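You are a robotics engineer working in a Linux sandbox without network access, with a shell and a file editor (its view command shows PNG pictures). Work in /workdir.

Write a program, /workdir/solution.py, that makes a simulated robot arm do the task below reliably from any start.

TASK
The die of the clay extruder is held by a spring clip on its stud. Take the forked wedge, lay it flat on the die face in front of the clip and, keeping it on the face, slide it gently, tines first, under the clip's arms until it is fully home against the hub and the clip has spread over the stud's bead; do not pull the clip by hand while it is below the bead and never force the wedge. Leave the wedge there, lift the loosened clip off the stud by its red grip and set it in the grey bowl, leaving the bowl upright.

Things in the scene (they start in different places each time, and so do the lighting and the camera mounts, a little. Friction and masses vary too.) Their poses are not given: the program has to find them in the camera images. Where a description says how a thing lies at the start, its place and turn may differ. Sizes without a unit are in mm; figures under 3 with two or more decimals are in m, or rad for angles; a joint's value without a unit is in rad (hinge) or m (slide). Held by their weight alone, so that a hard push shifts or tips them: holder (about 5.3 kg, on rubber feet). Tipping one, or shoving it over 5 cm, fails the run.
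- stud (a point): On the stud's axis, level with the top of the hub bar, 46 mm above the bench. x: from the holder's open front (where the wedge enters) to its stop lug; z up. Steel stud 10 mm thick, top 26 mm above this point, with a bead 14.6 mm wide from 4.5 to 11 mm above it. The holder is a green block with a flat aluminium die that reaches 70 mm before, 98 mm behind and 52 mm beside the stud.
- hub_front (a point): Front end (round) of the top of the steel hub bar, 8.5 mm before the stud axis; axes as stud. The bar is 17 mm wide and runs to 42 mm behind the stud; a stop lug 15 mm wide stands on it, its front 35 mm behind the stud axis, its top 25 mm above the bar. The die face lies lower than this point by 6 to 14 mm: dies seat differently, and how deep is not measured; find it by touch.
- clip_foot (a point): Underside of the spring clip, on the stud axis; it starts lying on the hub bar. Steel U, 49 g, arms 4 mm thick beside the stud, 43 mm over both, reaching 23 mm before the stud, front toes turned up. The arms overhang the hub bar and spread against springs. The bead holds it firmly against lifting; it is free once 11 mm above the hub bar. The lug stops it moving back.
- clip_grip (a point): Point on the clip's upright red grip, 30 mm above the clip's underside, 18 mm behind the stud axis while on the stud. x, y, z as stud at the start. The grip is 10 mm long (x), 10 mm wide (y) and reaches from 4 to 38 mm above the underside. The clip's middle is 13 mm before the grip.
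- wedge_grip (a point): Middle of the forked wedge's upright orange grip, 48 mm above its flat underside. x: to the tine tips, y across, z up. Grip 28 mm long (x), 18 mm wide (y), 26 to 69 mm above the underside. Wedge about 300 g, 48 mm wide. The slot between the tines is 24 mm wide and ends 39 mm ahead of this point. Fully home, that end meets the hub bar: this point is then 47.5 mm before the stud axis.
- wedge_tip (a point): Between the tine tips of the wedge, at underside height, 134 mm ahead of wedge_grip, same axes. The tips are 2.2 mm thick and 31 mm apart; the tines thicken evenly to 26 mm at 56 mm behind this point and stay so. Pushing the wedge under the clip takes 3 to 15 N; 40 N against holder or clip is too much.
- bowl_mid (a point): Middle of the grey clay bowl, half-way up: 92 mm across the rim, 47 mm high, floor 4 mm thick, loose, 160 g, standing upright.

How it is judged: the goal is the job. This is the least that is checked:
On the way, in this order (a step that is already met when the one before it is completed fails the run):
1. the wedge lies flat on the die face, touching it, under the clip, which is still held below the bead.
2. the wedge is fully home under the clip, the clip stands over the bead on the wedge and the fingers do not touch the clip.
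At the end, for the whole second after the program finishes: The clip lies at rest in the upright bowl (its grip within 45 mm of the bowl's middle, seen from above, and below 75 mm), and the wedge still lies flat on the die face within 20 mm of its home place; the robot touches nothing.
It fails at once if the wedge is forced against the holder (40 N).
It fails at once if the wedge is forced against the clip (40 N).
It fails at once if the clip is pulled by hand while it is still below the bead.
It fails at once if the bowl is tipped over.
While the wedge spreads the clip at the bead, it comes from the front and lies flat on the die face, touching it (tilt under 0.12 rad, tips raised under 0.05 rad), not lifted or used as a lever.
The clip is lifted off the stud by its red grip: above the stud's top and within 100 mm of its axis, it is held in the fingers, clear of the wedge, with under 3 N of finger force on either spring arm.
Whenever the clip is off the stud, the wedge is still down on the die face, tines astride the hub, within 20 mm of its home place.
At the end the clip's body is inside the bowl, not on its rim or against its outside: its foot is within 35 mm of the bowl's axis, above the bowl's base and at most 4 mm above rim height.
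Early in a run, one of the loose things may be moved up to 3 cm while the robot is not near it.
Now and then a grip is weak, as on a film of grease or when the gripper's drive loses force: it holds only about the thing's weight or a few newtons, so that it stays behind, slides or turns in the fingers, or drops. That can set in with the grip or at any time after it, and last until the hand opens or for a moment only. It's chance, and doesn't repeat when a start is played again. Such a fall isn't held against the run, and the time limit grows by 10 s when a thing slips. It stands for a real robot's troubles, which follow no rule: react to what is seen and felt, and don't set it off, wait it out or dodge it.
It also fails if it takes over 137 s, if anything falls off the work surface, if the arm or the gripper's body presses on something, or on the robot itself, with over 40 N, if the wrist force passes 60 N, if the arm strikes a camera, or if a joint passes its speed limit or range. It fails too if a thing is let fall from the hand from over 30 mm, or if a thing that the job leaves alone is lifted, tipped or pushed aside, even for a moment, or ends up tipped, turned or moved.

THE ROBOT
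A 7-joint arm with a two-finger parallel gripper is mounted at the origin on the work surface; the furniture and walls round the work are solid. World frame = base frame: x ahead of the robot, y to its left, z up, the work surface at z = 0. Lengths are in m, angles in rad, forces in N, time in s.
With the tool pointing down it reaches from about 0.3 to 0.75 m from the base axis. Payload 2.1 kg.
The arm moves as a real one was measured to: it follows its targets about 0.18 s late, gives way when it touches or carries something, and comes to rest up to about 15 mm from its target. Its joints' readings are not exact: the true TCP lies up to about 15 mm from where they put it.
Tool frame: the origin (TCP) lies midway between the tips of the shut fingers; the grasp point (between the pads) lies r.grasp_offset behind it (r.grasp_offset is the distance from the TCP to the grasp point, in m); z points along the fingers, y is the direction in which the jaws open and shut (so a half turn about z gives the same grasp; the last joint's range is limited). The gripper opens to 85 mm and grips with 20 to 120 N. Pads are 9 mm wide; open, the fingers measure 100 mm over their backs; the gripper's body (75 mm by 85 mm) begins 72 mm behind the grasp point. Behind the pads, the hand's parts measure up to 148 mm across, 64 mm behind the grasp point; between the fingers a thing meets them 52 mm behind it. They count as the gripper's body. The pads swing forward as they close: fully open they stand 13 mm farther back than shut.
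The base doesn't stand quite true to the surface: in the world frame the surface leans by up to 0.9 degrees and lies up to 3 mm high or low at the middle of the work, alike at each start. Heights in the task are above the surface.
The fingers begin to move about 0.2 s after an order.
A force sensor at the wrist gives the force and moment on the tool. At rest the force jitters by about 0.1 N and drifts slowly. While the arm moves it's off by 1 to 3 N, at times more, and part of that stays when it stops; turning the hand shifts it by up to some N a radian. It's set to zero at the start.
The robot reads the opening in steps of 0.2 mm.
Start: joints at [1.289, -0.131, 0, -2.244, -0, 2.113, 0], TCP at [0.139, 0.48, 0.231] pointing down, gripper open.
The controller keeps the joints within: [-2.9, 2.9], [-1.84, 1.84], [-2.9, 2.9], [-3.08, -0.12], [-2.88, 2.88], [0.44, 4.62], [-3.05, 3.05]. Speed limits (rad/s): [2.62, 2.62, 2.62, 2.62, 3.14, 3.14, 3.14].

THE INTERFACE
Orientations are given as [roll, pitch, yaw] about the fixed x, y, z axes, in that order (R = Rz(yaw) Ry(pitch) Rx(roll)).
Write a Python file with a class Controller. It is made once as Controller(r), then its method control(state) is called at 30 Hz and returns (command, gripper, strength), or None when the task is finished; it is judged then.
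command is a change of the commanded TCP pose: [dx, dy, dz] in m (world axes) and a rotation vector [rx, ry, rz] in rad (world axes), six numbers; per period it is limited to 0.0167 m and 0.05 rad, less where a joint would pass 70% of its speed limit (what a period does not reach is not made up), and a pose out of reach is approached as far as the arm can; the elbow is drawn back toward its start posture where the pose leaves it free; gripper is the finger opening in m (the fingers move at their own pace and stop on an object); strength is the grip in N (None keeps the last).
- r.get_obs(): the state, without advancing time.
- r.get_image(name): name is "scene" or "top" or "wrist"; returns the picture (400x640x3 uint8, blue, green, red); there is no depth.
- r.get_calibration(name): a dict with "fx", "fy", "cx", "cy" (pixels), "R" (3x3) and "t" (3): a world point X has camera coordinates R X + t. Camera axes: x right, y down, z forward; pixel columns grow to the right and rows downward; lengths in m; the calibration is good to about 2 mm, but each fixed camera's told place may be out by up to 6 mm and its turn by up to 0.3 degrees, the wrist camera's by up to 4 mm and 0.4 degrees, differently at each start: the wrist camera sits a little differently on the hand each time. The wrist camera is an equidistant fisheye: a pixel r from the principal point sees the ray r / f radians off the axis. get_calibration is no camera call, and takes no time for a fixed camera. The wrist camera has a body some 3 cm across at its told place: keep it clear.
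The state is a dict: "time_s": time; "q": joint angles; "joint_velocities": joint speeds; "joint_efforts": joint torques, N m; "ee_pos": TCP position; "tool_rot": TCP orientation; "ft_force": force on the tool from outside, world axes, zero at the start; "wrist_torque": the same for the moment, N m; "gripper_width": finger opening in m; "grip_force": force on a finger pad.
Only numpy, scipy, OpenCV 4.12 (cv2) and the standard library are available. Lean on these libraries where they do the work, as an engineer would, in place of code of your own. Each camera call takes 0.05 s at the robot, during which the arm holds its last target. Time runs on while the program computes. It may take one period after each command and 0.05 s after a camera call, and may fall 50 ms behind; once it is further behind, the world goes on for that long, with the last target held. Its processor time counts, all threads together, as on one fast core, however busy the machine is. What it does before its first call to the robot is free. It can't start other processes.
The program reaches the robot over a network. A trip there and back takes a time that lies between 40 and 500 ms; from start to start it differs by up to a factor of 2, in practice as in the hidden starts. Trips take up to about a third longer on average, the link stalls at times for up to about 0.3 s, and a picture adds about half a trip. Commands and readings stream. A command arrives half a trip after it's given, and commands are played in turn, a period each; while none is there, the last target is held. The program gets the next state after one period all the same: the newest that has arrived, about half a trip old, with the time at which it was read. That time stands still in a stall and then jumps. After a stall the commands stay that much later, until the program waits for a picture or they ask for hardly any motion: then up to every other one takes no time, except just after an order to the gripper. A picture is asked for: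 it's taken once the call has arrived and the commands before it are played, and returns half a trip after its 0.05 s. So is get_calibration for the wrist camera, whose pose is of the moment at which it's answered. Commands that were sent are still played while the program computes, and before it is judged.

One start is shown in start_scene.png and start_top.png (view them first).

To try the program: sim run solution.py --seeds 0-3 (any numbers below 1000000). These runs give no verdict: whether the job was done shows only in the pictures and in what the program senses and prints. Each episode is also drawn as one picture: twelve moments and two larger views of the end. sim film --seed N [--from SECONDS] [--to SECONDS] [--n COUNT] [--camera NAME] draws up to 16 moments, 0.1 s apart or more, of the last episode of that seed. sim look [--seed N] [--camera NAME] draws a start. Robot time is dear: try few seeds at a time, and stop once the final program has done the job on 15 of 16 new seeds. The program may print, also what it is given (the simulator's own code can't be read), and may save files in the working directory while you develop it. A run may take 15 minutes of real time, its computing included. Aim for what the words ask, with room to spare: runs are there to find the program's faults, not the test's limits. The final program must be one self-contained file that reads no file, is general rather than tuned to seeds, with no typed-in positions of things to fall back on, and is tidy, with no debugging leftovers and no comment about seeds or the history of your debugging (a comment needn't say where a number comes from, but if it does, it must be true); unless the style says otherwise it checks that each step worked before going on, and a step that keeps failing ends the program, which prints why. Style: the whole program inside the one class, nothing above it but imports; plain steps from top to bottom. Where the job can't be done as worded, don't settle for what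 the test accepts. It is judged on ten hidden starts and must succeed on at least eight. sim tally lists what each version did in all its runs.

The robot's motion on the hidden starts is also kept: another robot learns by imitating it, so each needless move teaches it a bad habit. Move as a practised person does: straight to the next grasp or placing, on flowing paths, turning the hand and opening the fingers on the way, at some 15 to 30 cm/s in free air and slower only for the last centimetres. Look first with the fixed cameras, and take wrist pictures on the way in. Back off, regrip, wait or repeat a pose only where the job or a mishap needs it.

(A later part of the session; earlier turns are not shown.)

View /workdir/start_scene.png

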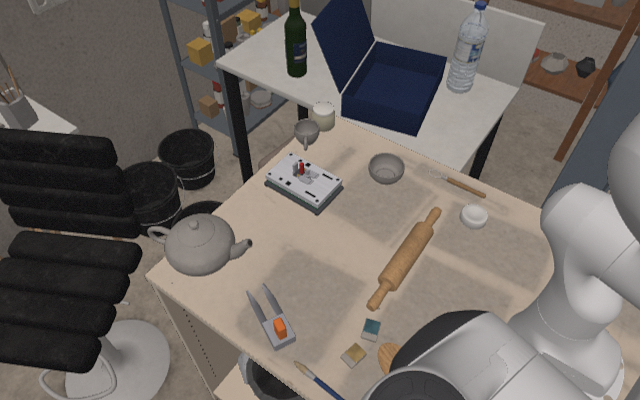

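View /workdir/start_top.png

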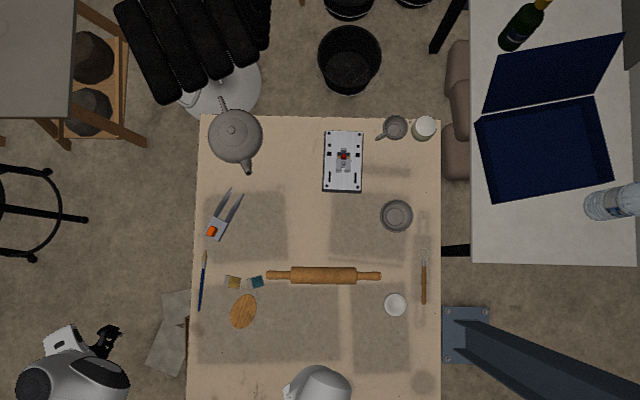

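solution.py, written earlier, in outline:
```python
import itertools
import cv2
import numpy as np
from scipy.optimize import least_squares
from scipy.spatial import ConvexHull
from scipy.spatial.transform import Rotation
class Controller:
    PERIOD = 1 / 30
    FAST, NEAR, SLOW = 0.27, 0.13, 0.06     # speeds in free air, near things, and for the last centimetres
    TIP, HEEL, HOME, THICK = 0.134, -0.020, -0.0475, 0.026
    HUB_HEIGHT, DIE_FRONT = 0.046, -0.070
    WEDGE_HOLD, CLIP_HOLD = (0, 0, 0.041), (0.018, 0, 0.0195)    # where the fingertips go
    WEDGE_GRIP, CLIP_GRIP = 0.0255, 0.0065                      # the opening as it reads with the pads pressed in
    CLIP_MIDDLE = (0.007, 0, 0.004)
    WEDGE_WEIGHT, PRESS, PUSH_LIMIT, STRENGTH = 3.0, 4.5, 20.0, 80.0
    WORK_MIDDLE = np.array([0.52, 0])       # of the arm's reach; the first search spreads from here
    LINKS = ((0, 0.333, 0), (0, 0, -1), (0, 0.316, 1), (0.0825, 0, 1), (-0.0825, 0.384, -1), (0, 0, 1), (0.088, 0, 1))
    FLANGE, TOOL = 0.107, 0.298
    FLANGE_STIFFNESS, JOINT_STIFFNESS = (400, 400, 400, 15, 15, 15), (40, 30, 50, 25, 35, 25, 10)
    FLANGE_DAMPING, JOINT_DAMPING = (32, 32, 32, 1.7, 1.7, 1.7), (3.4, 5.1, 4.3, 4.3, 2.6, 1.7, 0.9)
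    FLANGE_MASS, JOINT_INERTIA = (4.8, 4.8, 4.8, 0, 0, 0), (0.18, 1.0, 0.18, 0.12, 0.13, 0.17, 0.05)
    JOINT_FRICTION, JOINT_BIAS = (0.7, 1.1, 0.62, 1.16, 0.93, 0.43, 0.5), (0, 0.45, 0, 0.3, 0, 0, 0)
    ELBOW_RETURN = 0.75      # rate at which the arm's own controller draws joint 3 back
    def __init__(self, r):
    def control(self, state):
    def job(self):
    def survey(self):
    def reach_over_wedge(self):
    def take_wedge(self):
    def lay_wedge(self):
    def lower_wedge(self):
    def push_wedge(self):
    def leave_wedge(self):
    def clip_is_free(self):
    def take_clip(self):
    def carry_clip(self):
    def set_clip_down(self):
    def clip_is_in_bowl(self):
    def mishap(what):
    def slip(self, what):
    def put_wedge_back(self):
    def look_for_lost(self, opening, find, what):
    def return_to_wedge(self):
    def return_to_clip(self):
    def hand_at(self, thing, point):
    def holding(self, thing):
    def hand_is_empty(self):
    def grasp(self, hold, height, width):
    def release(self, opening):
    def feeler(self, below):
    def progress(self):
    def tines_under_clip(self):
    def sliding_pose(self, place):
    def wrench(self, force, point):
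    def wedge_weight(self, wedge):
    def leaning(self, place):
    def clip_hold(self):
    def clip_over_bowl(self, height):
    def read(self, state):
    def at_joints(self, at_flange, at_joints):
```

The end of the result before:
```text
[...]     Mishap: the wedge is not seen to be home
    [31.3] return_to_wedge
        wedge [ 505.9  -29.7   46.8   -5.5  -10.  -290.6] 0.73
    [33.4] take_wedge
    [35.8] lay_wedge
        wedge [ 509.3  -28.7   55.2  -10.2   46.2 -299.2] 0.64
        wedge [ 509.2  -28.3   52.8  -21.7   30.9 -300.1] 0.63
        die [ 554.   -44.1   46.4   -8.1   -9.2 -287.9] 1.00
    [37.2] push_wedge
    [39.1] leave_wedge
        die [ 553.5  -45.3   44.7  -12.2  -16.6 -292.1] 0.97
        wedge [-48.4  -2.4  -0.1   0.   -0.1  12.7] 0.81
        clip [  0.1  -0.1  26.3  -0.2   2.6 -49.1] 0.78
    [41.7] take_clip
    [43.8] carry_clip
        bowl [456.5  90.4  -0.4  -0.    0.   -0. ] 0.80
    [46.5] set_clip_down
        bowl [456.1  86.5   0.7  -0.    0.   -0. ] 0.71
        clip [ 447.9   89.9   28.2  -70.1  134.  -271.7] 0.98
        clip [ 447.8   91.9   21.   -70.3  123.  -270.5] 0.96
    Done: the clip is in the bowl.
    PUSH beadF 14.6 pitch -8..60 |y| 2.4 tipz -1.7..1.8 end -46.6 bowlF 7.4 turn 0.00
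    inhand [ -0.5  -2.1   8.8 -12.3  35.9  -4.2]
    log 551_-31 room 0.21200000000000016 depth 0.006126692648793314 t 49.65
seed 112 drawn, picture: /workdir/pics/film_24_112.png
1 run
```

```bash
cd /workdir && cat > t21.py <<'E'
import pickle,sys,numpy as np
from solution import *
np.set_printoptions(precision=1,suppress=True,linewidth=220,formatter={'float':lambda x:'%6.1f'%x})
L,V,F=pickle.load(open(f'd/r_{sys.argv[1]}.pk','rb'));a,b=float(sys.argv[2]),float(sys.argv[3]);n=int(sys.argv[4])
C=Controller
for l in L[::n]:
    st=l['st']
    if a<=st['time_s']<=b: print('%5.2f %-8s'%(st['time_s'],l['phase'][:8]),'h-ref',C.difference(l['hand'],l['ref'])*1e3,'h-cmd',C.difference(l['hand'],l['cmd'])*1e3,'q',' '.join('%.2f'%x for x in st['q']),'F',st['ft_force'],'tr %.0f'%(l['trim'][4]*1e3))
E
python3 t21.py 551_-31 10 26 8
```

```bash
cd /workdir && cat > t22.py <<'E'
import pickle,sys,numpy as np,glob
from solution import *
np.set_printoptions(precision=1,suppress=True,linewidth=220,formatter={'float':lambda x:'%6.1f'%x})
C=Controller
for f in sorted(glob.glob('d/r_*.pk')):
  L,V,F=pickle.load(open(f,'rb'));print(f)
  for v in V[1:]:
    k=[l for l in L if l['st']['time_s']<v['t']-1e-6][-1]
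    print('   %5.1f %-8s'%(v['t'],k['phase'][:8]),'h-ref',C.difference(v['hand'],k['ref'])*1e3,'h-cmd',C.difference(v['hand'],k['cmd'])*1e3)
E
python3 t22.py | head -120
```

```text
10.58 lay_wedg h-ref [  -7.6    5.2    5.0    1.2    1.6    0.3] h-cmd [ -27.2   13.9   10.9    4.9    3.8  -17.2] q -0.08 -0.33 0.16 -2.77 0.08 2.44 -1.26 F [   0.1    0.1   -3.8] tr 0
10.84 lay_wedg h-ref [ -27.4   18.7   20.3    4.1    6.3    0.6] h-cmd [ -39.8   25.7   21.7   11.9   16.7  -20.5] q -0.08 -0.33 0.16 -2.77 0.08 2.44 -1.26 F [  -0.2   -0.0   -3.5] tr 0
11.10 lay_wedg h-ref [ -20.7   14.5   26.1    2.1    3.8   -0.4] h-cmd [ -22.1   16.0   27.6   16.1   22.6    9.7] q -0.08 -0.28 0.14 -2.75 0.05 2.47 -1.26 F [  -0.3    0.8   -3.6] tr 0
11.38 lay_wedg h-ref [  -2.4    1.8   14.1    0.5    2.7   -6.7] h-cmd [  -5.1    3.2   12.2   14.2   21.9    2.7] q -0.08 -0.18 0.10 -2.70 0.02 2.53 -1.26 F [   1.2   -0.2   -3.2] tr 0
11.63 push_wed h-ref [   2.7    1.2   -0.7   -0.8   -9.2   -3.6] h-cmd [   0.8    2.8    4.5    7.0  -31.6   -1.5] q -0.08 -0.15 0.10 -2.70 0.02 2.57 -1.26 F [  -0.7    0.1    0.3] tr 1
11.91 push_wed h-ref [  -4.5    3.4   -1.2   -2.1  -13.2   -2.5] h-cmd [  -7.0    6.6    3.9    2.1  -44.9  -21.5] q -0.08 -0.15 0.10 -2.71 0.01 2.57 -1.26 F [  -0.6    0.2    0.1] tr 4
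12.18 relax    h-ref [   0.0    0.0    0.0    0.0    0.0    0.0] h-cmd [ -15.5    9.9    2.6    8.0  -40.2  -20.3] q -0.08 -0.15 0.10 -2.70 0.01 2.57 -1.26 F [  -1.0    1.2   -0.9] tr 0
12.44 return_t h-ref [  -3.5   -1.4   -4.9    2.9   33.7   -4.7] h-cmd [  -2.7    0.2   -5.7   14.3   34.3    0.3] q -0.07 -0.12 0.09 -2.68 0.01 2.54 -1.26 F [  -3.7    1.6    0.5] tr 0
12.71 return_t h-ref [ -12.5    0.1   -7.2    3.2   78.2    0.4] h-cmd [ -10.9    1.3   -8.2   14.3   80.7    4.8] q -0.06 -0.11 0.08 -2.67 0.01 2.49 -1.26 F [ -11.2    3.0    6.0] tr 0
12.97 return_t h-ref [ -12.8    0.8   -7.3    1.4   67.0   -0.4] h-cmd [ -10.9    2.0   -9.0   12.6   69.1    4.1] q -0.06 -0.12 0.08 -2.68 0.01 2.50 -1.26 F [  -6.2    0.2    1.2] tr 0
13.23 return_t h-ref [ -13.1    1.1  -18.7    1.4   54.5   -1.7] h-cmd [ -11.4   -1.1  -40.5  -12.0   63.4  -11.0] q -0.06 -0.13 0.08 -2.70 0.01 2.52 -1.26 F [  -5.0    0.4   -0.1] tr 0
13.51 return_t h-ref [  -2.8    1.1  -47.3    0.5   19.4   -2.0] h-cmd [  -0.6   -1.0  -63.9  -16.1   18.7  -14.7] q -0.05 -0.13 0.07 -2.70 0.01 2.55 -1.26 F [   0.4    0.1   -0.7] tr 0
13.75 return_t h-ref [   4.4    1.5  -46.2   -5.2   -9.8  -12.7] h-cmd [   6.8   -1.6  -48.7  -22.8  -17.6  -26.9] q -0.04 -0.17 0.06 -2.69 0.01 2.53 -1.26 F [  -0.2    0.0   -0.9] tr 0
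14.80 return_t h-ref [   0.1   -0.0    0.1    0.3    0.9   -0.0] h-cmd [   5.4    1.0   -1.4   11.8   17.5    6.5] q -0.02 -0.29 0.04 -2.66 0.01 2.38 -1.27 F [   0.2   -0.1   -0.1] tr 0
14.88 return_t h-ref [   8.9   -2.6    7.2   30.1  101.4   -0.5] h-cmd [  36.8   -4.9    4.2   70.7  206.7    8.4] q -0.02 -0.29 0.04 -2.66 0.01 2.38 -1.27 F [   0.2    0.1    0.2] tr 0
15.33 return_t h-ref [  28.0   -8.3   22.6   94.8  319.8   -1.7] h-cmd [  38.9   -7.9   24.3  130.4  392.4    6.5] q -0.02 -0.29 0.04 -2.66 0.01 2.38 -1.27 F [   0.3    0.0    0.1] tr 0
15.61 return_t h-ref [  28.9   -7.7   23.8   96.5  323.3   -4.9] h-cmd [  30.8   -6.2   23.5  110.6  336.0    3.5] q -0.02 -0.33 0.05 -2.72 -0.01 2.44 -1.24 F [   1.6   -0.4    0.6] tr 0
16.65 take_wed h-ref [  -0.5   -0.3    1.4   -0.4    3.5   -0.2] h-cmd [   0.8   -1.6   11.8   -1.8   10.2    7.7] q 0.08 -0.53 -0.06 -3.05 -0.47 2.80 -0.83 F [   0.2   -0.4    0.1] tr 0
16.95 take_wed h-ref [  -6.5   -6.3   20.3  -11.3   47.5   -5.4] h-cmd [  -7.3   -8.8   38.0  -14.1   60.3    4.6] q 0.08 -0.53 -0.06 -3.05 -0.47 2.80 -0.83 F [   0.2   -0.3    0.3] tr 0
17.22 take_wed h-ref [ -15.8  -12.1   39.4  -10.1   99.5  -25.4] h-cmd [ -22.3   -9.6   45.9    0.6  103.8  -13.1] q 0.11 -0.53 -0.10 -3.03 -0.46 2.76 -0.83 F [   0.3   -0.6    0.7] tr 0
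17.48 take_wed h-ref [ -13.4   -3.6   38.0    4.2   78.8  -11.3] h-cmd [ -21.6   -2.2   45.7   11.7   78.8   -0.3] q 0.07 -0.44 -0.07 -3.03 -0.50 2.88 -0.79 F [   0.2    0.3    0.1] tr 0
17.75 take_wed h-ref [ -14.0   -1.6   31.7    4.1   60.7   -7.6] h-cmd [ -20.2   -1.5   33.4    7.0   68.8    1.7] q -0.05 -0.34 0.01 -3.03 -0.61 3.00 -0.71 F [  -0.2    0.3   -0.4] tr 0
18.01 take_wed h-ref [  -6.5   -4.5   23.1   -6.7   57.8   -7.5] h-cmd [  -7.8   -5.3   22.4   -5.7   60.8    1.5] q -0.17 -0.26 0.11 -2.99 -0.72 3.05 -0.62 F [   0.4    0.2    0.3] tr 0
18.27 settle   h-ref [  -1.8   -4.5    9.9   -2.8   59.2   -4.7] h-cmd [  -3.6   -4.8   10.2    1.3   57.4    4.7] q -0.30 -0.18 0.21 -2.95 -0.89 3.10 -0.48 F [  -0.3    0.3   -0.6] tr 0
18.54 settle   h-ref [  -0.6   -4.0    7.7    4.7   58.3   -7.4] h-cmd [  -2.7   -4.4    8.3    8.7   56.0    1.8] q -0.33 -0.17 0.22 -2.95 -0.91 3.11 -0.46 F [  -0.0   -0.1   -0.1] tr 0
18.80 settle   h-ref [  -0.0   -0.0    0.1    0.1    0.6   -0.0] h-cmd [  -3.8   -4.4    6.3   -4.5   34.9    3.4] q -0.33 -0.17 0.22 -2.95 -0.91 3.11 -0.46 F [   0.1   -0.1    0.1] tr -29
19.07 settle   h-ref [  -0.3   -1.9    3.6    2.2   27.6   -3.5] h-cmd [  -6.0   -8.8   13.5  -12.2   69.9    3.3] q -0.33 -0.17 0.22 -2.95 -0.91 3.11 -0.46 F [   0.3   -0.0    0.2] tr -29
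19.35 settle   h-ref [   2.9   -1.8    9.3   20.6   58.2  -25.4] h-cmd [  -3.3   -5.4   12.5   18.4   98.1  -22.1] q -0.28 -0.17 0.19 -2.95 -0.83 3.11 -0.50 F [   0.8   -0.6    0.8] tr -29
19.61 settle   h-ref [   0.0   -0.4    5.1   18.7   63.1  -11.2] h-cmd [  -2.3   -2.8    9.3   24.9   90.3   -5.5] q -0.32 -0.15 0.22 -2.94 -0.89 3.12 -0.47 F [   0.1   -0.6   -0.1] tr -29
19.88 settle   h-ref [  -0.7    0.3    2.9    1.9   31.9    7.5] h-cmd [  -3.5   -1.9    8.2    7.1   59.9   12.2] q -0.48 -0.13 0.33 -2.90 -1.28 3.14 -0.14 F [  -0.0   -0.1   -0.1] tr -29
20.15 settle   h-ref [   0.8   -1.1    3.3    2.6   26.0   -0.7] h-cmd [  -1.7   -3.2    8.6    7.9   54.5    3.9] q -0.49 -0.12 0.34 -2.89 -1.33 3.14 -0.09 F [   0.2   -0.0    0.2] tr -29
20.39 take_wed h-ref [   0.9   -1.2    3.3    3.6   26.0   -2.9] h-cmd [  -1.6   -3.3    8.6    8.8   54.5    1.8] q -0.49 -0.12 0.34 -2.89 -1.32 3.14 -0.09 F [   0.2   -0.0    0.0] tr -29
20.68 take_wed h-ref [   0.4   -1.1    2.7    5.0   27.5   -3.6] h-cmd [  -1.9   -3.1    8.0   10.5   56.1    1.1] q -0.49 -0.12 0.33 -2.89 -1.32 3.14 -0.09 F [   0.1   -0.2   -0.0] tr -29
20.95 take_wed h-ref [   0.5   -0.8    2.7    7.1   27.5   -4.3] h-cmd [  -1.8   -2.8    7.9   12.9   56.3    0.5] q -0.47 -0.12 0.32 -2.89 -1.32 3.14 -0.09 F [   0.2   -0.2    0.0] tr -29
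21.18 lay_wedg h-ref [   0.2    0.5    1.6    9.7   27.0   -4.2] h-cmd [   1.1    4.7   -9.3   42.4   81.6  -12.9] q -0.46 -0.12 0.30 -2.89 -1.33 3.14 -0.09 F [  -6.8    0.3    8.3] tr -29
21.45 lay_wedg h-ref [  -0.5    0.6  -17.8    0.6  -11.5   -2.9] h-cmd [   7.0   12.7  -48.7   61.7   38.2  -34.4] q -0.44 -0.12 0.29 -2.89 -1.33 3.14 -0.09 F [  -6.3    0.3    6.3] tr -29
21.73 lay_wedg h-ref [  -8.0    2.6  -46.6  -48.9 -209.5   -0.5] h-cmd [  10.9   13.8  -66.8   -0.2 -233.6  -47.7] q -0.43 -0.12 0.27 -2.89 -1.33 3.14 -0.08 F [  -4.0    0.3    2.5] tr -29
21.97 lay_wedg h-ref [   2.5   -2.0  -55.1 -112.5 -375.3  -10.9] h-cmd [  26.4   -2.2  -53.8 -106.6 -370.5  -28.9] q -0.28 -0.17 0.14 -2.92 -1.10 3.10 -0.30 F [  -0.2    0.8   -5.1] tr -29
22.28 lay_wedg h-ref [   2.7  -22.1  -14.3 -145.9 -245.5  -16.3] h-cmd [   1.5  -25.6  -15.6 -152.0 -200.9  -37.6] q 0.17 -0.37 -0.21 -2.91 -0.53 2.72 -0.83 F [  -0.7    0.1   -3.5] tr -29
23.33 lay_wedg h-ref [  -1.0   -0.4    0.2    1.1    4.6    0.7] h-cmd [ -12.1   -3.6    4.9   -3.1   46.8  -14.3] q 0.35 -0.28 -0.35 -2.69 -0.12 2.37 -1.18 F [   0.1   -0.0   -3.8] tr -29
23.57 lay_wedg h-ref [ -14.7   -2.3   12.5   18.8   31.3   -5.3] h-cmd [ -25.9   -5.7   20.9   20.4   75.7   -6.1] q 0.35 -0.28 -0.35 -2.69 -0.12 2.37 -1.18 F [   0.0   -0.0   -3.8] tr -29
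23.87 lay_wedg h-ref [ -14.7   -1.6   24.2   26.7   43.6  -10.0] h-cmd [ -16.1   -6.1   30.3   10.3   88.6  -23.3] q 0.34 -0.26 -0.34 -2.67 -0.10 2.37 -1.19 F [  -0.1   -0.2   -3.5] tr -29
24.12 lay_wedg h-ref [  -0.6    0.1   16.4    8.0   28.5   -3.4] h-cmd [  -3.0   -4.4   19.1   -8.3   74.4  -17.3] q 0.33 -0.19 -0.31 -2.66 -0.09 2.43 -1.19 F [   0.0   -0.1   -4.4] tr -29
24.41 push_wed h-ref [   2.1    1.3    3.5    8.0   25.8   -2.1] h-cmd [   0.8   -0.5   12.0    1.4   38.6  -15.1] q 0.31 -0.16 -0.29 -2.66 -0.07 2.47 -1.20 F [  -0.7   -0.1   -0.6] tr -30
24.68 push_wed h-ref [  -2.9    3.1    3.4    9.7   20.8   -1.8] h-cmd [  -6.3    3.1   11.9    8.4   23.2  -15.6] q 0.28 -0.15 -0.26 -2.66 -0.06 2.47 -1.21 F [  -0.2    0.2   -2.7] tr -30
24.93 push_wed h-ref [ -13.1    5.7    2.3    7.4   23.2   -0.5] h-cmd [ -15.6    5.8   10.3    7.3   26.2  -14.9] q 0.26 -0.15 -0.24 -2.66 -0.06 2.47 -1.21 F [  -1.3    0.5    2.3] tr -30
25.18 push_wed h-ref [ -13.4    4.9    2.2    3.8   22.5   -0.5] h-cmd [ -21.1    6.7   10.1    4.8   26.2  -15.0] q 0.24 -0.14 -0.23 -2.65 -0.06 2.47 -1.22 F [  -1.2    0.2    1.3] tr -30
25.48 push_wed h-ref [ -13.8    3.4    2.2    0.1   23.5   -1.4] h-cmd [ -21.3    5.0   10.1    0.5   28.0  -16.3] q 0.22 -0.11 -0.21 -2.62 -0.05 2.47 -1.23 F [  -1.3    0.6    1.4] tr -30
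25.73 push_wed h-ref [ -13.8    2.9    2.2   -1.6   26.9   -2.0] h-cmd [ -23.6    4.5    9.8   -2.3   34.3  -17.3] q 0.20 -0.09 -0.20 -2.59 -0.05 2.46 -1.24 F [  -3.6    0.9    3.2] tr -30
26.00 push_wed h-ref [ -13.3    2.8    3.6    0.8   38.3   -2.8] h-cmd [ -29.5    5.4    9.6   -0.2   56.7  -19.0] q 0.18 -0.07 -0.18 -2.57 -0.04 2.44 -1.25 F [  -6.9    1.4    4.9] tr -30
```

```text
d/r_479_-79.pk
     3.6 take_wed h-ref [  -0.0    0.0    0.0   -0.0    0.0   -0.0] h-cmd [  -0.0   -1.4    1.0   -8.4  -12.4  -13.1]
     3.6 take_wed h-ref [  -0.0    0.0    0.0   -0.0    0.0   -0.0] h-cmd [  -0.0   -1.4    1.0   -8.4  -12.4  -13.1]
     9.0 lay_wedg h-ref [  -0.0    0.0    0.0    0.0   -0.0   -0.0] h-cmd [  -3.5   -1.7    0.0   -9.8   12.9  -13.2]
    19.4 take_cli h-ref [   0.0   -0.0    0.0   -0.0   -0.0   -0.0] h-cmd [   0.7    0.4   -0.2   -2.6    2.4   -3.2]
    24.0 set_clip h-ref [  -0.0    0.0    0.0    0.0    0.0   -0.0] h-cmd [   0.6    1.8   -2.1    6.5    3.2    0.1]
    28.7 set_clip h-ref [  -0.0    3.0   -2.3    5.0   -2.2   -1.8] h-cmd [   2.5    3.3   -3.5   11.5   -4.3    2.5]
d/r_490_1.pk
     4.7 take_wed h-ref [  -0.0   -0.0    0.0    0.0    0.0    0.0] h-cmd [  -0.4    0.5    3.8   -6.7    7.8  -13.0]
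     4.7 take_wed h-ref [  -0.0   -0.0    0.0    0.0    0.0    0.0] h-cmd [  -0.4    0.5    3.8   -6.7    7.8  -13.0]
     9.5 lay_wedg h-ref [  -0.0    0.0    0.0   -0.0   -0.1    0.0] h-cmd [  -3.7    1.5   -3.8    9.2   12.6   10.1]
    19.1 take_cli h-ref [   0.0    0.0    0.0   -0.0   -0.0   -0.0] h-cmd [   1.7    0.5   -0.6    0.6   -2.6   -4.5]
    23.4 set_clip h-ref [  -0.0   -0.0    0.0   -0.0   -0.0   -0.0] h-cmd [  -0.0    0.5   -1.2    5.5    4.1    1.6]
    27.4 set_clip h-ref [   0.9   -1.1   -0.1   -7.1   -4.6   -6.9] h-cmd [   2.7   -0.5   -1.2   -5.3   -2.3   -6.2]
d/r_512_38.pk
     4.9 take_wed h-ref [   0.0    0.0    0.0    0.0    0.0    0.0] h-cmd [  -0.3    0.6    3.8   -7.2    8.2  -12.7]
     4.9 take_wed h-ref [   0.0    0.0    0.0    0.0    0.0    0.0] h-cmd [  -0.3    0.6    3.8   -7.2    8.2  -12.7]
    10.1 lay_wedg h-ref [  -0.0    0.0    0.0    0.0   -0.1    0.0] h-cmd [  -4.3    1.6   -2.6    9.2   13.2   10.2]
    20.0 take_cli h-ref [   0.0    0.0    0.0    0.0   -0.0    0.0] h-cmd [   1.6   -0.0   -0.6    0.8   -3.5   -3.7]
    24.6 set_clip h-ref [  -0.0   -0.0    0.0   -0.0   -0.0   -0.0] h-cmd [  -2.1    0.3    1.1   10.2    5.9    5.7]
    28.8 set_clip h-ref [   1.3   -1.4   -0.5   -7.6   -6.0   -6.9] h-cmd [   2.6    0.0   -1.5   -2.1   -1.1   -3.7]
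d/r_514_92.pk
     3.6 take_wed h-ref [  -0.0    0.0    0.0   -0.0    0.0   -0.0] h-cmd [  -0.7    0.3   -0.3    1.8   -0.6   -0.6]
     3.6 take_wed h-ref [  -0.0    0.0    0.0   -0.0    0.0   -0.0] h-cmd [  -0.7    0.3   -0.3    1.8   -0.6   -0.6]
     8.8 lay_wedg h-ref [  -0.0    0.0    0.0    0.0   -0.0   -0.0] h-cmd [  -3.0   -3.2   -2.6  -14.2    7.4  -15.3]
    18.0 take_cli h-ref [   0.0   -0.0    0.0   -0.0   -0.0   -0.0] h-cmd [   1.2    1.0   -0.6    0.3   -2.3   -2.9]
    24.4 return_t h-ref [   0.0    0.0   -0.0    0.0    0.0    0.0] h-cmd [   2.1    1.6   -1.9    3.7    2.6    0.7]
    26.5 return_t h-ref [  -0.0   -0.0    0.0    0.0    0.0   -0.1] h-cmd [   1.7   -0.2    0.4   -3.8    2.9   -7.7]
    28.5 take_cli h-ref [  -0.0   -0.0    0.0   -0.0   -0.0   -0.0] h-cmd [   0.4   -0.3   -1.3   -4.0    4.7   -2.6]
    34.3 set_clip h-ref [  -0.0   -0.0    0.0    0.0   -0.0   -0.0] h-cmd [  -0.6    2.7   -1.5    7.1   -3.1    3.6]
    38.2 set_clip h-ref [  -0.1    2.6    0.3    3.6   -2.9   -0.7] h-cmd [   2.7    3.5   -1.1   14.0   -6.6    7.3]
d/r_515_74.pk
     3.1 take_wed h-ref [  -0.0    0.0    0.0   -0.0    0.0   -0.0] h-cmd [  -0.5    1.2   -0.3    3.0    1.7    0.5]
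     3.1 take_wed h-ref [  -0.0    0.0    0.0   -0.0    0.0   -0.0] h-cmd [  -0.5    1.2   -0.3    3.0    1.7    0.5]
     8.1 lay_wedg h-ref [  -0.0    0.0    0.0    0.0    0.0    0.0] h-cmd [  -3.3   -2.6   -0.6  -15.0   11.8  -15.0]
    17.1 take_cli h-ref [  -0.0    0.0    0.0    0.0   -0.0   -0.1] h-cmd [   0.6    1.0   -0.5    1.6    1.9    2.7]
    21.6 set_clip h-ref [  -0.0    0.0    0.0    0.0    0.0   -0.0] h-cmd [  -1.4    0.4   -0.5   -8.0    5.3   -5.6]
    25.9 set_clip h-ref [   0.1    2.2   -0.2    4.8   -2.2   -1.9] h-cmd [   2.1    2.1   -1.3    5.2   -1.0   -1.3]
d/r_522_-57.pk
     4.7 take_wed h-ref [  -0.0    0.0    0.0    0.0    0.0    0.0] h-cmd [  -0.5    1.6    1.4   -2.5    6.5   -6.9]
     4.7 take_wed h-ref [  -0.0    0.0    0.0    0.0    0.0    0.0] h-cmd [  -0.5    1.6    1.4   -2.5    6.5   -6.9]
     9.4 lay_wedg h-ref [  -0.0   -0.0    0.0    0.0    0.0   -0.0] h-cmd [  -3.3    0.4   -4.4  -10.2   16.6  -12.4]
    18.1 take_cli h-ref [   0.0   -0.0    0.0   -0.0   -0.0   -0.0] h-cmd [   1.3   -0.8   -0.5   -4.0   -2.5   -1.9]
    22.5 set_clip h-ref [  -0.0   -0.0    0.0    0.0   -0.0   -0.0] h-cmd [  -0.7    0.2   -0.8    6.9    5.1    0.0]
    26.1 set_clip h-ref [   0.8   -1.0   -0.1   -5.9   -4.9   -7.1] h-cmd [   2.5   -0.1   -1.1   -3.4   -2.0   -6.0]
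d/r_531_-72.pk
     4.0 take_wed h-ref [  -0.0   -0.0    0.0   -0.0    0.0   -0.0] h-cmd [  -2.3   -0.7    2.0   -8.4   -5.6  -12.9]
     4.0 take_wed h-ref [  -0.0   -0.0    0.0   -0.0    0.0   -0.0] h-cmd [  -2.3   -0.7    2.0   -8.4   -5.6  -12.9]
     8.8 lay_wedg h-ref [  -0.0   -0.0    0.0    0.0    0.0   -0.0] h-cmd [  -4.5   -1.6   -1.1  -11.6   15.3  -13.4]
    17.8 take_cli h-ref [  -0.0    0.0    0.0   -0.0   -0.0    0.0] h-cmd [   1.1    0.9   -0.5    1.3   -1.8    5.6]
    22.4 set_clip h-ref [  -0.0    0.0    0.0    0.0   -0.0   -0.0] h-cmd [  -0.9    2.2    0.9    3.9    1.6    0.2]
    26.8 set_clip h-ref [   0.5    2.6   -0.1    4.5   -3.7   -1.7] h-cmd [   2.8    2.7   -1.3    9.0   -4.4    1.1]
d/r_532_23.pk
     4.9 take_wed h-ref [  -0.0   -0.0    0.0   -0.0    0.0    0.0] h-cmd [  -0.4    0.9    3.8   -5.5    8.7  -12.8]
     4.9 take_wed h-ref [  -0.0   -0.0    0.0   -0.0    0.0    0.0] h-cmd [  -0.4    0.9    3.8   -5.5    8.7  -12.8]
    10.2 lay_wedg h-ref [  -0.0    0.0    0.0    0.0    0.0   -0.0] h-cmd [  -3.6    2.0   -2.2   11.1   13.2    9.7]
    19.0 take_cli h-ref [  -0.0    0.0    0.0   -0.1   -0.0   -0.0] h-cmd [   1.0   -0.4   -0.4   -7.5   -0.1   -5.4]
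    23.7 set_clip h-ref [  -0.0   -0.0    0.0   -0.0   -0.0   -0.0] h-cmd [  -0.3   -2.3   -2.1  -13.4   -2.8   -9.6]
    28.1 set_clip h-ref [   0.1   -1.4    0.4   -6.0   -4.7   -7.8] h-cmd [   3.0   -2.2   -0.9  -15.8   -8.7  -15.7]
d/r_547_-98.pk
     3.3 take_wed h-ref [  -0.0    0.0    0.0   -0.0    0.0   -0.0] h-cmd [  -1.7   -1.6    1.9   -8.5   -8.1  -13.1]
     3.3 take_wed h-ref [  -0.0    0.0    0.0   -0.0    0.0   -0.0] h-cmd [  -1.7   -1.6    1.9   -8.5   -8.1  -13.1]
     8.5 lay_wedg h-ref [  -0.0    0.0    0.0    0.0    0.0   -0.0] h-cmd [  -6.7    2.5   -2.9   -6.4   15.9  -12.4]
    16.8 take_cli h-ref [   0.0   -0.0    0.0   -0.0    0.0   -0.0] h-cmd [   0.8    1.1   -0.3    0.7    1.5   -1.6]
    21.2 set_clip h-ref [  -0.0   -0.0    0.0    0.0    0.0   -0.0] h-cmd [   0.1    1.4   -1.0    3.8    2.7    1.8]
    25.0 set_clip h-ref [   0.4    2.4   -0.0    4.1   -3.4   -1.7] h-cmd [   2.5    2.1   -1.1    5.8   -2.7   -0.6]
d/r_551_-31.pk
     5.0 take_wed h-ref [  -0.0    0.0    0.0    0.0   -0.0   -0.0] h-cmd [   0.1    1.4   -1.3    0.8    5.8   -3.3]
     5.0 take_wed h-ref [  -0.0    0.0    0.0    0.0   -0.0   -0.0] h-cmd [   0.1    1.4   -1.3    0.8    5.8   -3.3]
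    10.2 lay_wedg h-ref [  -0.0    0.0    0.0    0.0    0.0    0.0] h-cmd [  -3.7    2.5   -5.1   12.2   15.5    9.2]
    14.6 return_t h-ref [   0.0   -0.0    0.0    0.0    0.2   -0.0] h-cmd [   3.4    0.7   -1.0    7.2    8.3    2.3]
    16.5 take_wed h-ref [  -0.0   -0.0    0.0   -0.0    0.0   -0.0] h-cmd [   0.7   -2.4    3.5    1.7   32.0   -4.6]
    23.1 lay_wedg h-ref [  -0.0   -0.0    0.0    0.0    0.0   -0.0] h-cmd [  -6.4   -4.4    1.8   -8.3   53.4  -16.5]
    31.3 return_t h-ref [   0.0    0.0    0.0    0.0    0.0    0.0] h-cmd [   1.8    0.9    2.2   13.8   29.1    1.8]
    33.4 take_wed h-ref [   0.0    0.0    0.0    0.0    0.0   -0.0] h-cmd [   3.2    0.1    2.8    6.8   32.1    1.6]
    37.2 push_wed h-ref [   2.8    1.4    8.5   12.6   48.8  -11.2] h-cmd [   1.6    1.8    9.1   12.7   42.2   -6.9]
    41.7 take_cli h-ref [   0.0   -0.0    0.0    0.0    0.0    0.0] h-cmd [   2.1   -0.5    2.5    8.2   31.6    0.0]
    46.5 set_clip h-ref [  -0.0   -0.0    0.0    0.0    0.0   -0.0] h-cmd [   1.4   -0.1    0.7    9.8   32.5    0.8]
    50.2 set_clip h-ref [   2.2   -2.8    6.6    4.4   50.6   -8.2] h-cmd [   4.3   -3.4    5.5    0.9   51.8   -9.8]
d/r_559_10.pk
     3.9 take_wed h-ref [  -0.0   -0.0    0.0    0.0    0.0   -0.0] h-cmd [   0.8    1.2   -1.0    0.4    0.6   -0.1]
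     3.9 take_wed h-ref [  -0.0   -0.0    0.0    0.0    0.0   -0.0] h-cmd [   0.8    1.2   -1.0    0.4    0.6   -0.1]
     9.3 lay_wedg h-ref [  -0.0   -0.0    0.0    0.0    0.0    0.0] h-cmd [  -4.3   -0.4   -1.4  -12.7   13.2  -11.5]
    18.4 take_cli h-ref [   0.0    0.0    0.0    0.0   -0.0   -0.0] h-cmd [   1.0    1.4   -0.4    3.5   -0.9   -1.5]
    22.9 set_clip h-ref [  -0.0    0.0    0.0    0.0    0.0   -0.0] h-cmd [  -0.3    1.7   -0.2    7.2    2.3    1.4]
    27.4 set_clip h-ref [  -0.2    2.4   -0.2    5.4   -2.5   -2.0] h-cmd [   2.0    3.2   -1.4   11.2   -2.8    1.6]
d/r_567_64.pk
     4.7 take_wed h-ref [  -0.0    0.0    0.0    0.0    0.0    0.0] h-cmd [  -1.5    1.7    1.3   -3.9    6.3   -8.7]
     4.7 take_wed h-ref [  -0.0    0.0    0.0    0.0    0.0    0.0] h-cmd [  -1.5    1.7    1.3   -3.9    6.3   -8.7]
     9.6 lay_wedg h-ref [  -0.0    0.0    0.0   -0.0   -0.0   -0.0] h-cmd [  -4.3    1.0   -3.9   10.7   14.4    8.2]
    17.8 take_cli h-ref [   0.0    0.0    0.0    0.0    0.0   -0.0] h-cmd [   1.6    1.2   -0.3    2.6    1.5   -3.3]
    22.2 set_clip h-ref [   0.0    0.0    0.0   -0.0   -0.0   -0.0] h-cmd [   1.7   -2.1   -0.8  -13.2   -3.2  -10.2]
    26.1 set_clip h-ref [   0.6   -1.3   -0.1   -5.8   -4.7   -7.0] h-cmd [   3.0   -1.5   -1.2  -11.4   -6.2  -10.5]
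d/r_581_-61.pk
     5.6 take_wed h-ref [  -0.0    0.0    0.0    0.0    0.0    0.0] h-cmd [   1.1    0.8   -3.0    1.9    3.7   -4.1]
     5.6 take_wed h-ref [  -0.0    0.0    0.0    0.0    0.0    0.0] h-cmd [   1.1    0.8   -3.0    1.9    3.7   -4.1]
    10.6 lay_wedg h-ref [  -0.0    0.0    0.0   -0.0    0.0   -0.0] h-cmd [  -2.8    2.2   -5.4   10.0   12.3    7.5]
    19.8 take_cli h-ref [  -0.0    0.0    0.0    0.0    0.0    0.0] h-cmd [   0.9   -0.1   -0.3   -0.6    1.9   -2.9]
    24.8 set_clip h-ref [  -0.0    0.0    0.0   -0.0   -0.0   -0.0] h-cmd [   0.0   -2.8    0.1  -10.5   -3.2   -9.0]
    29.2 set_clip h-ref [   0.8   -1.2    0.0   -6.8   -5.2   -7.0] h-cmd [   3.3   -1.7   -1.2  -13.3   -6.9  -11.2]
d/r_588_-20.pk
     4.5 take_wed h-ref [  -0.0    0.0    0.0    0.0    0.0   -0.0] h-cmd [  -1.1    1.0    3.5   -7.9    6.9  -12.9]
     4.5 take_wed h-ref [  -0.0    0.0    0.0    0.0    0.0   -0.0] h-cmd [  -1.1    1.0    3.5   -7.9    6.9  -12.9]
     8.8 lay_wedg h-ref [  -0.0    0.0    0.0    0.0    0.0   -0.0] h-cmd [  -2.6    0.6   -5.7   -6.9   12.8   -4.4]
    18.0 take_cli h-ref [   0.0   -0.0    0.0   -0.0   -0.0   -0.0] h-cmd [   0.7   -0.6   -0.2   -1.6   -0.3   -0.8]
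    22.6 set_clip h-ref [  -0.0    0.0    0.0   -0.0   -0.0   -0.0] h-cmd [   1.1   -1.8   -0.6  -10.1   -1.8   -6.9]
    26.7 set_clip h-ref [   0.7   -1.1   -0.0   -6.9   -4.6   -6.9] h-cmd [   2.8   -1.1   -1.2   -9.0   -4.0   -8.4]
d/r_592_54.pk
     4.9 take_wed h-ref [  -0.0    0.0    0.0    0.0    0.0   -0.0] h-cmd [  -1.5    0.8    1.9   -7.4    7.2   -9.7]
     4.9 take_wed h-ref [  -0.0    0.0    0.0    0.0    0.0   -0.0] h-cmd [  -1.5    0.8    1.9   -7.4    7.2   -9.7]
     9.9 return_t h-ref [   0.0    0.0    0.0    0.0    0.0    0.0] h-cmd [   1.0    1.1   -0.4   -2.5    0.4   -0.3]
    11.4 return_t h-ref [  -0.0    0.0    0.0    0.0    0.0    0.1] h-cmd [   1.6    0.8   -0.7    1.9    1.4    2.5]
    13.3 take_wed h-ref [   0.0    0.0    0.0   -0.0   -0.0   -0.0] h-cmd [   0.9   -0.1   -0.0   -6.6    0.9   -8.0]
    17.7 lay_wedg h-ref [  -0.0   -0.0    0.0    0.0    0.0    0.0] h-cmd [  -5.0    1.0   -5.0    2.8   11.2    3.9]
    26.5 take_cli h-ref [  -0.0   -0.0    0.0   -0.0   -0.0   -0.0] h-cmd [   0.9   -0.9   -0.2   -6.3   -0.7   -6.9]
    31.4 set_clip h-ref [  -0.0    0.0    0.0   -0.0   -0.0   -0.0] h-cmd [   1.2   -2.5   -0.6  -11.4   -5.8   -8.1]
    35.2 set_clip h-ref [   0.8   -1.3    0.3   -5.6   -5.6   -7.2] h-cmd [   3.5   -1.6   -1.0  -12.9   -8.9  -12.2]
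d/r_596_-30.pk
     4.3 take_wed h-ref [  -0.0    0.0    0.0    0.0    0.0    0.0] h-cmd [  -1.6    1.1    3.3   -8.5    5.9  -12.9]
     4.3 take_wed h-ref [  -0.0    0.0    0.0    0.0    0.0    0.0] h-cmd [  -1.6    1.1    3.3   -8.5    5.9  -12.9]
```

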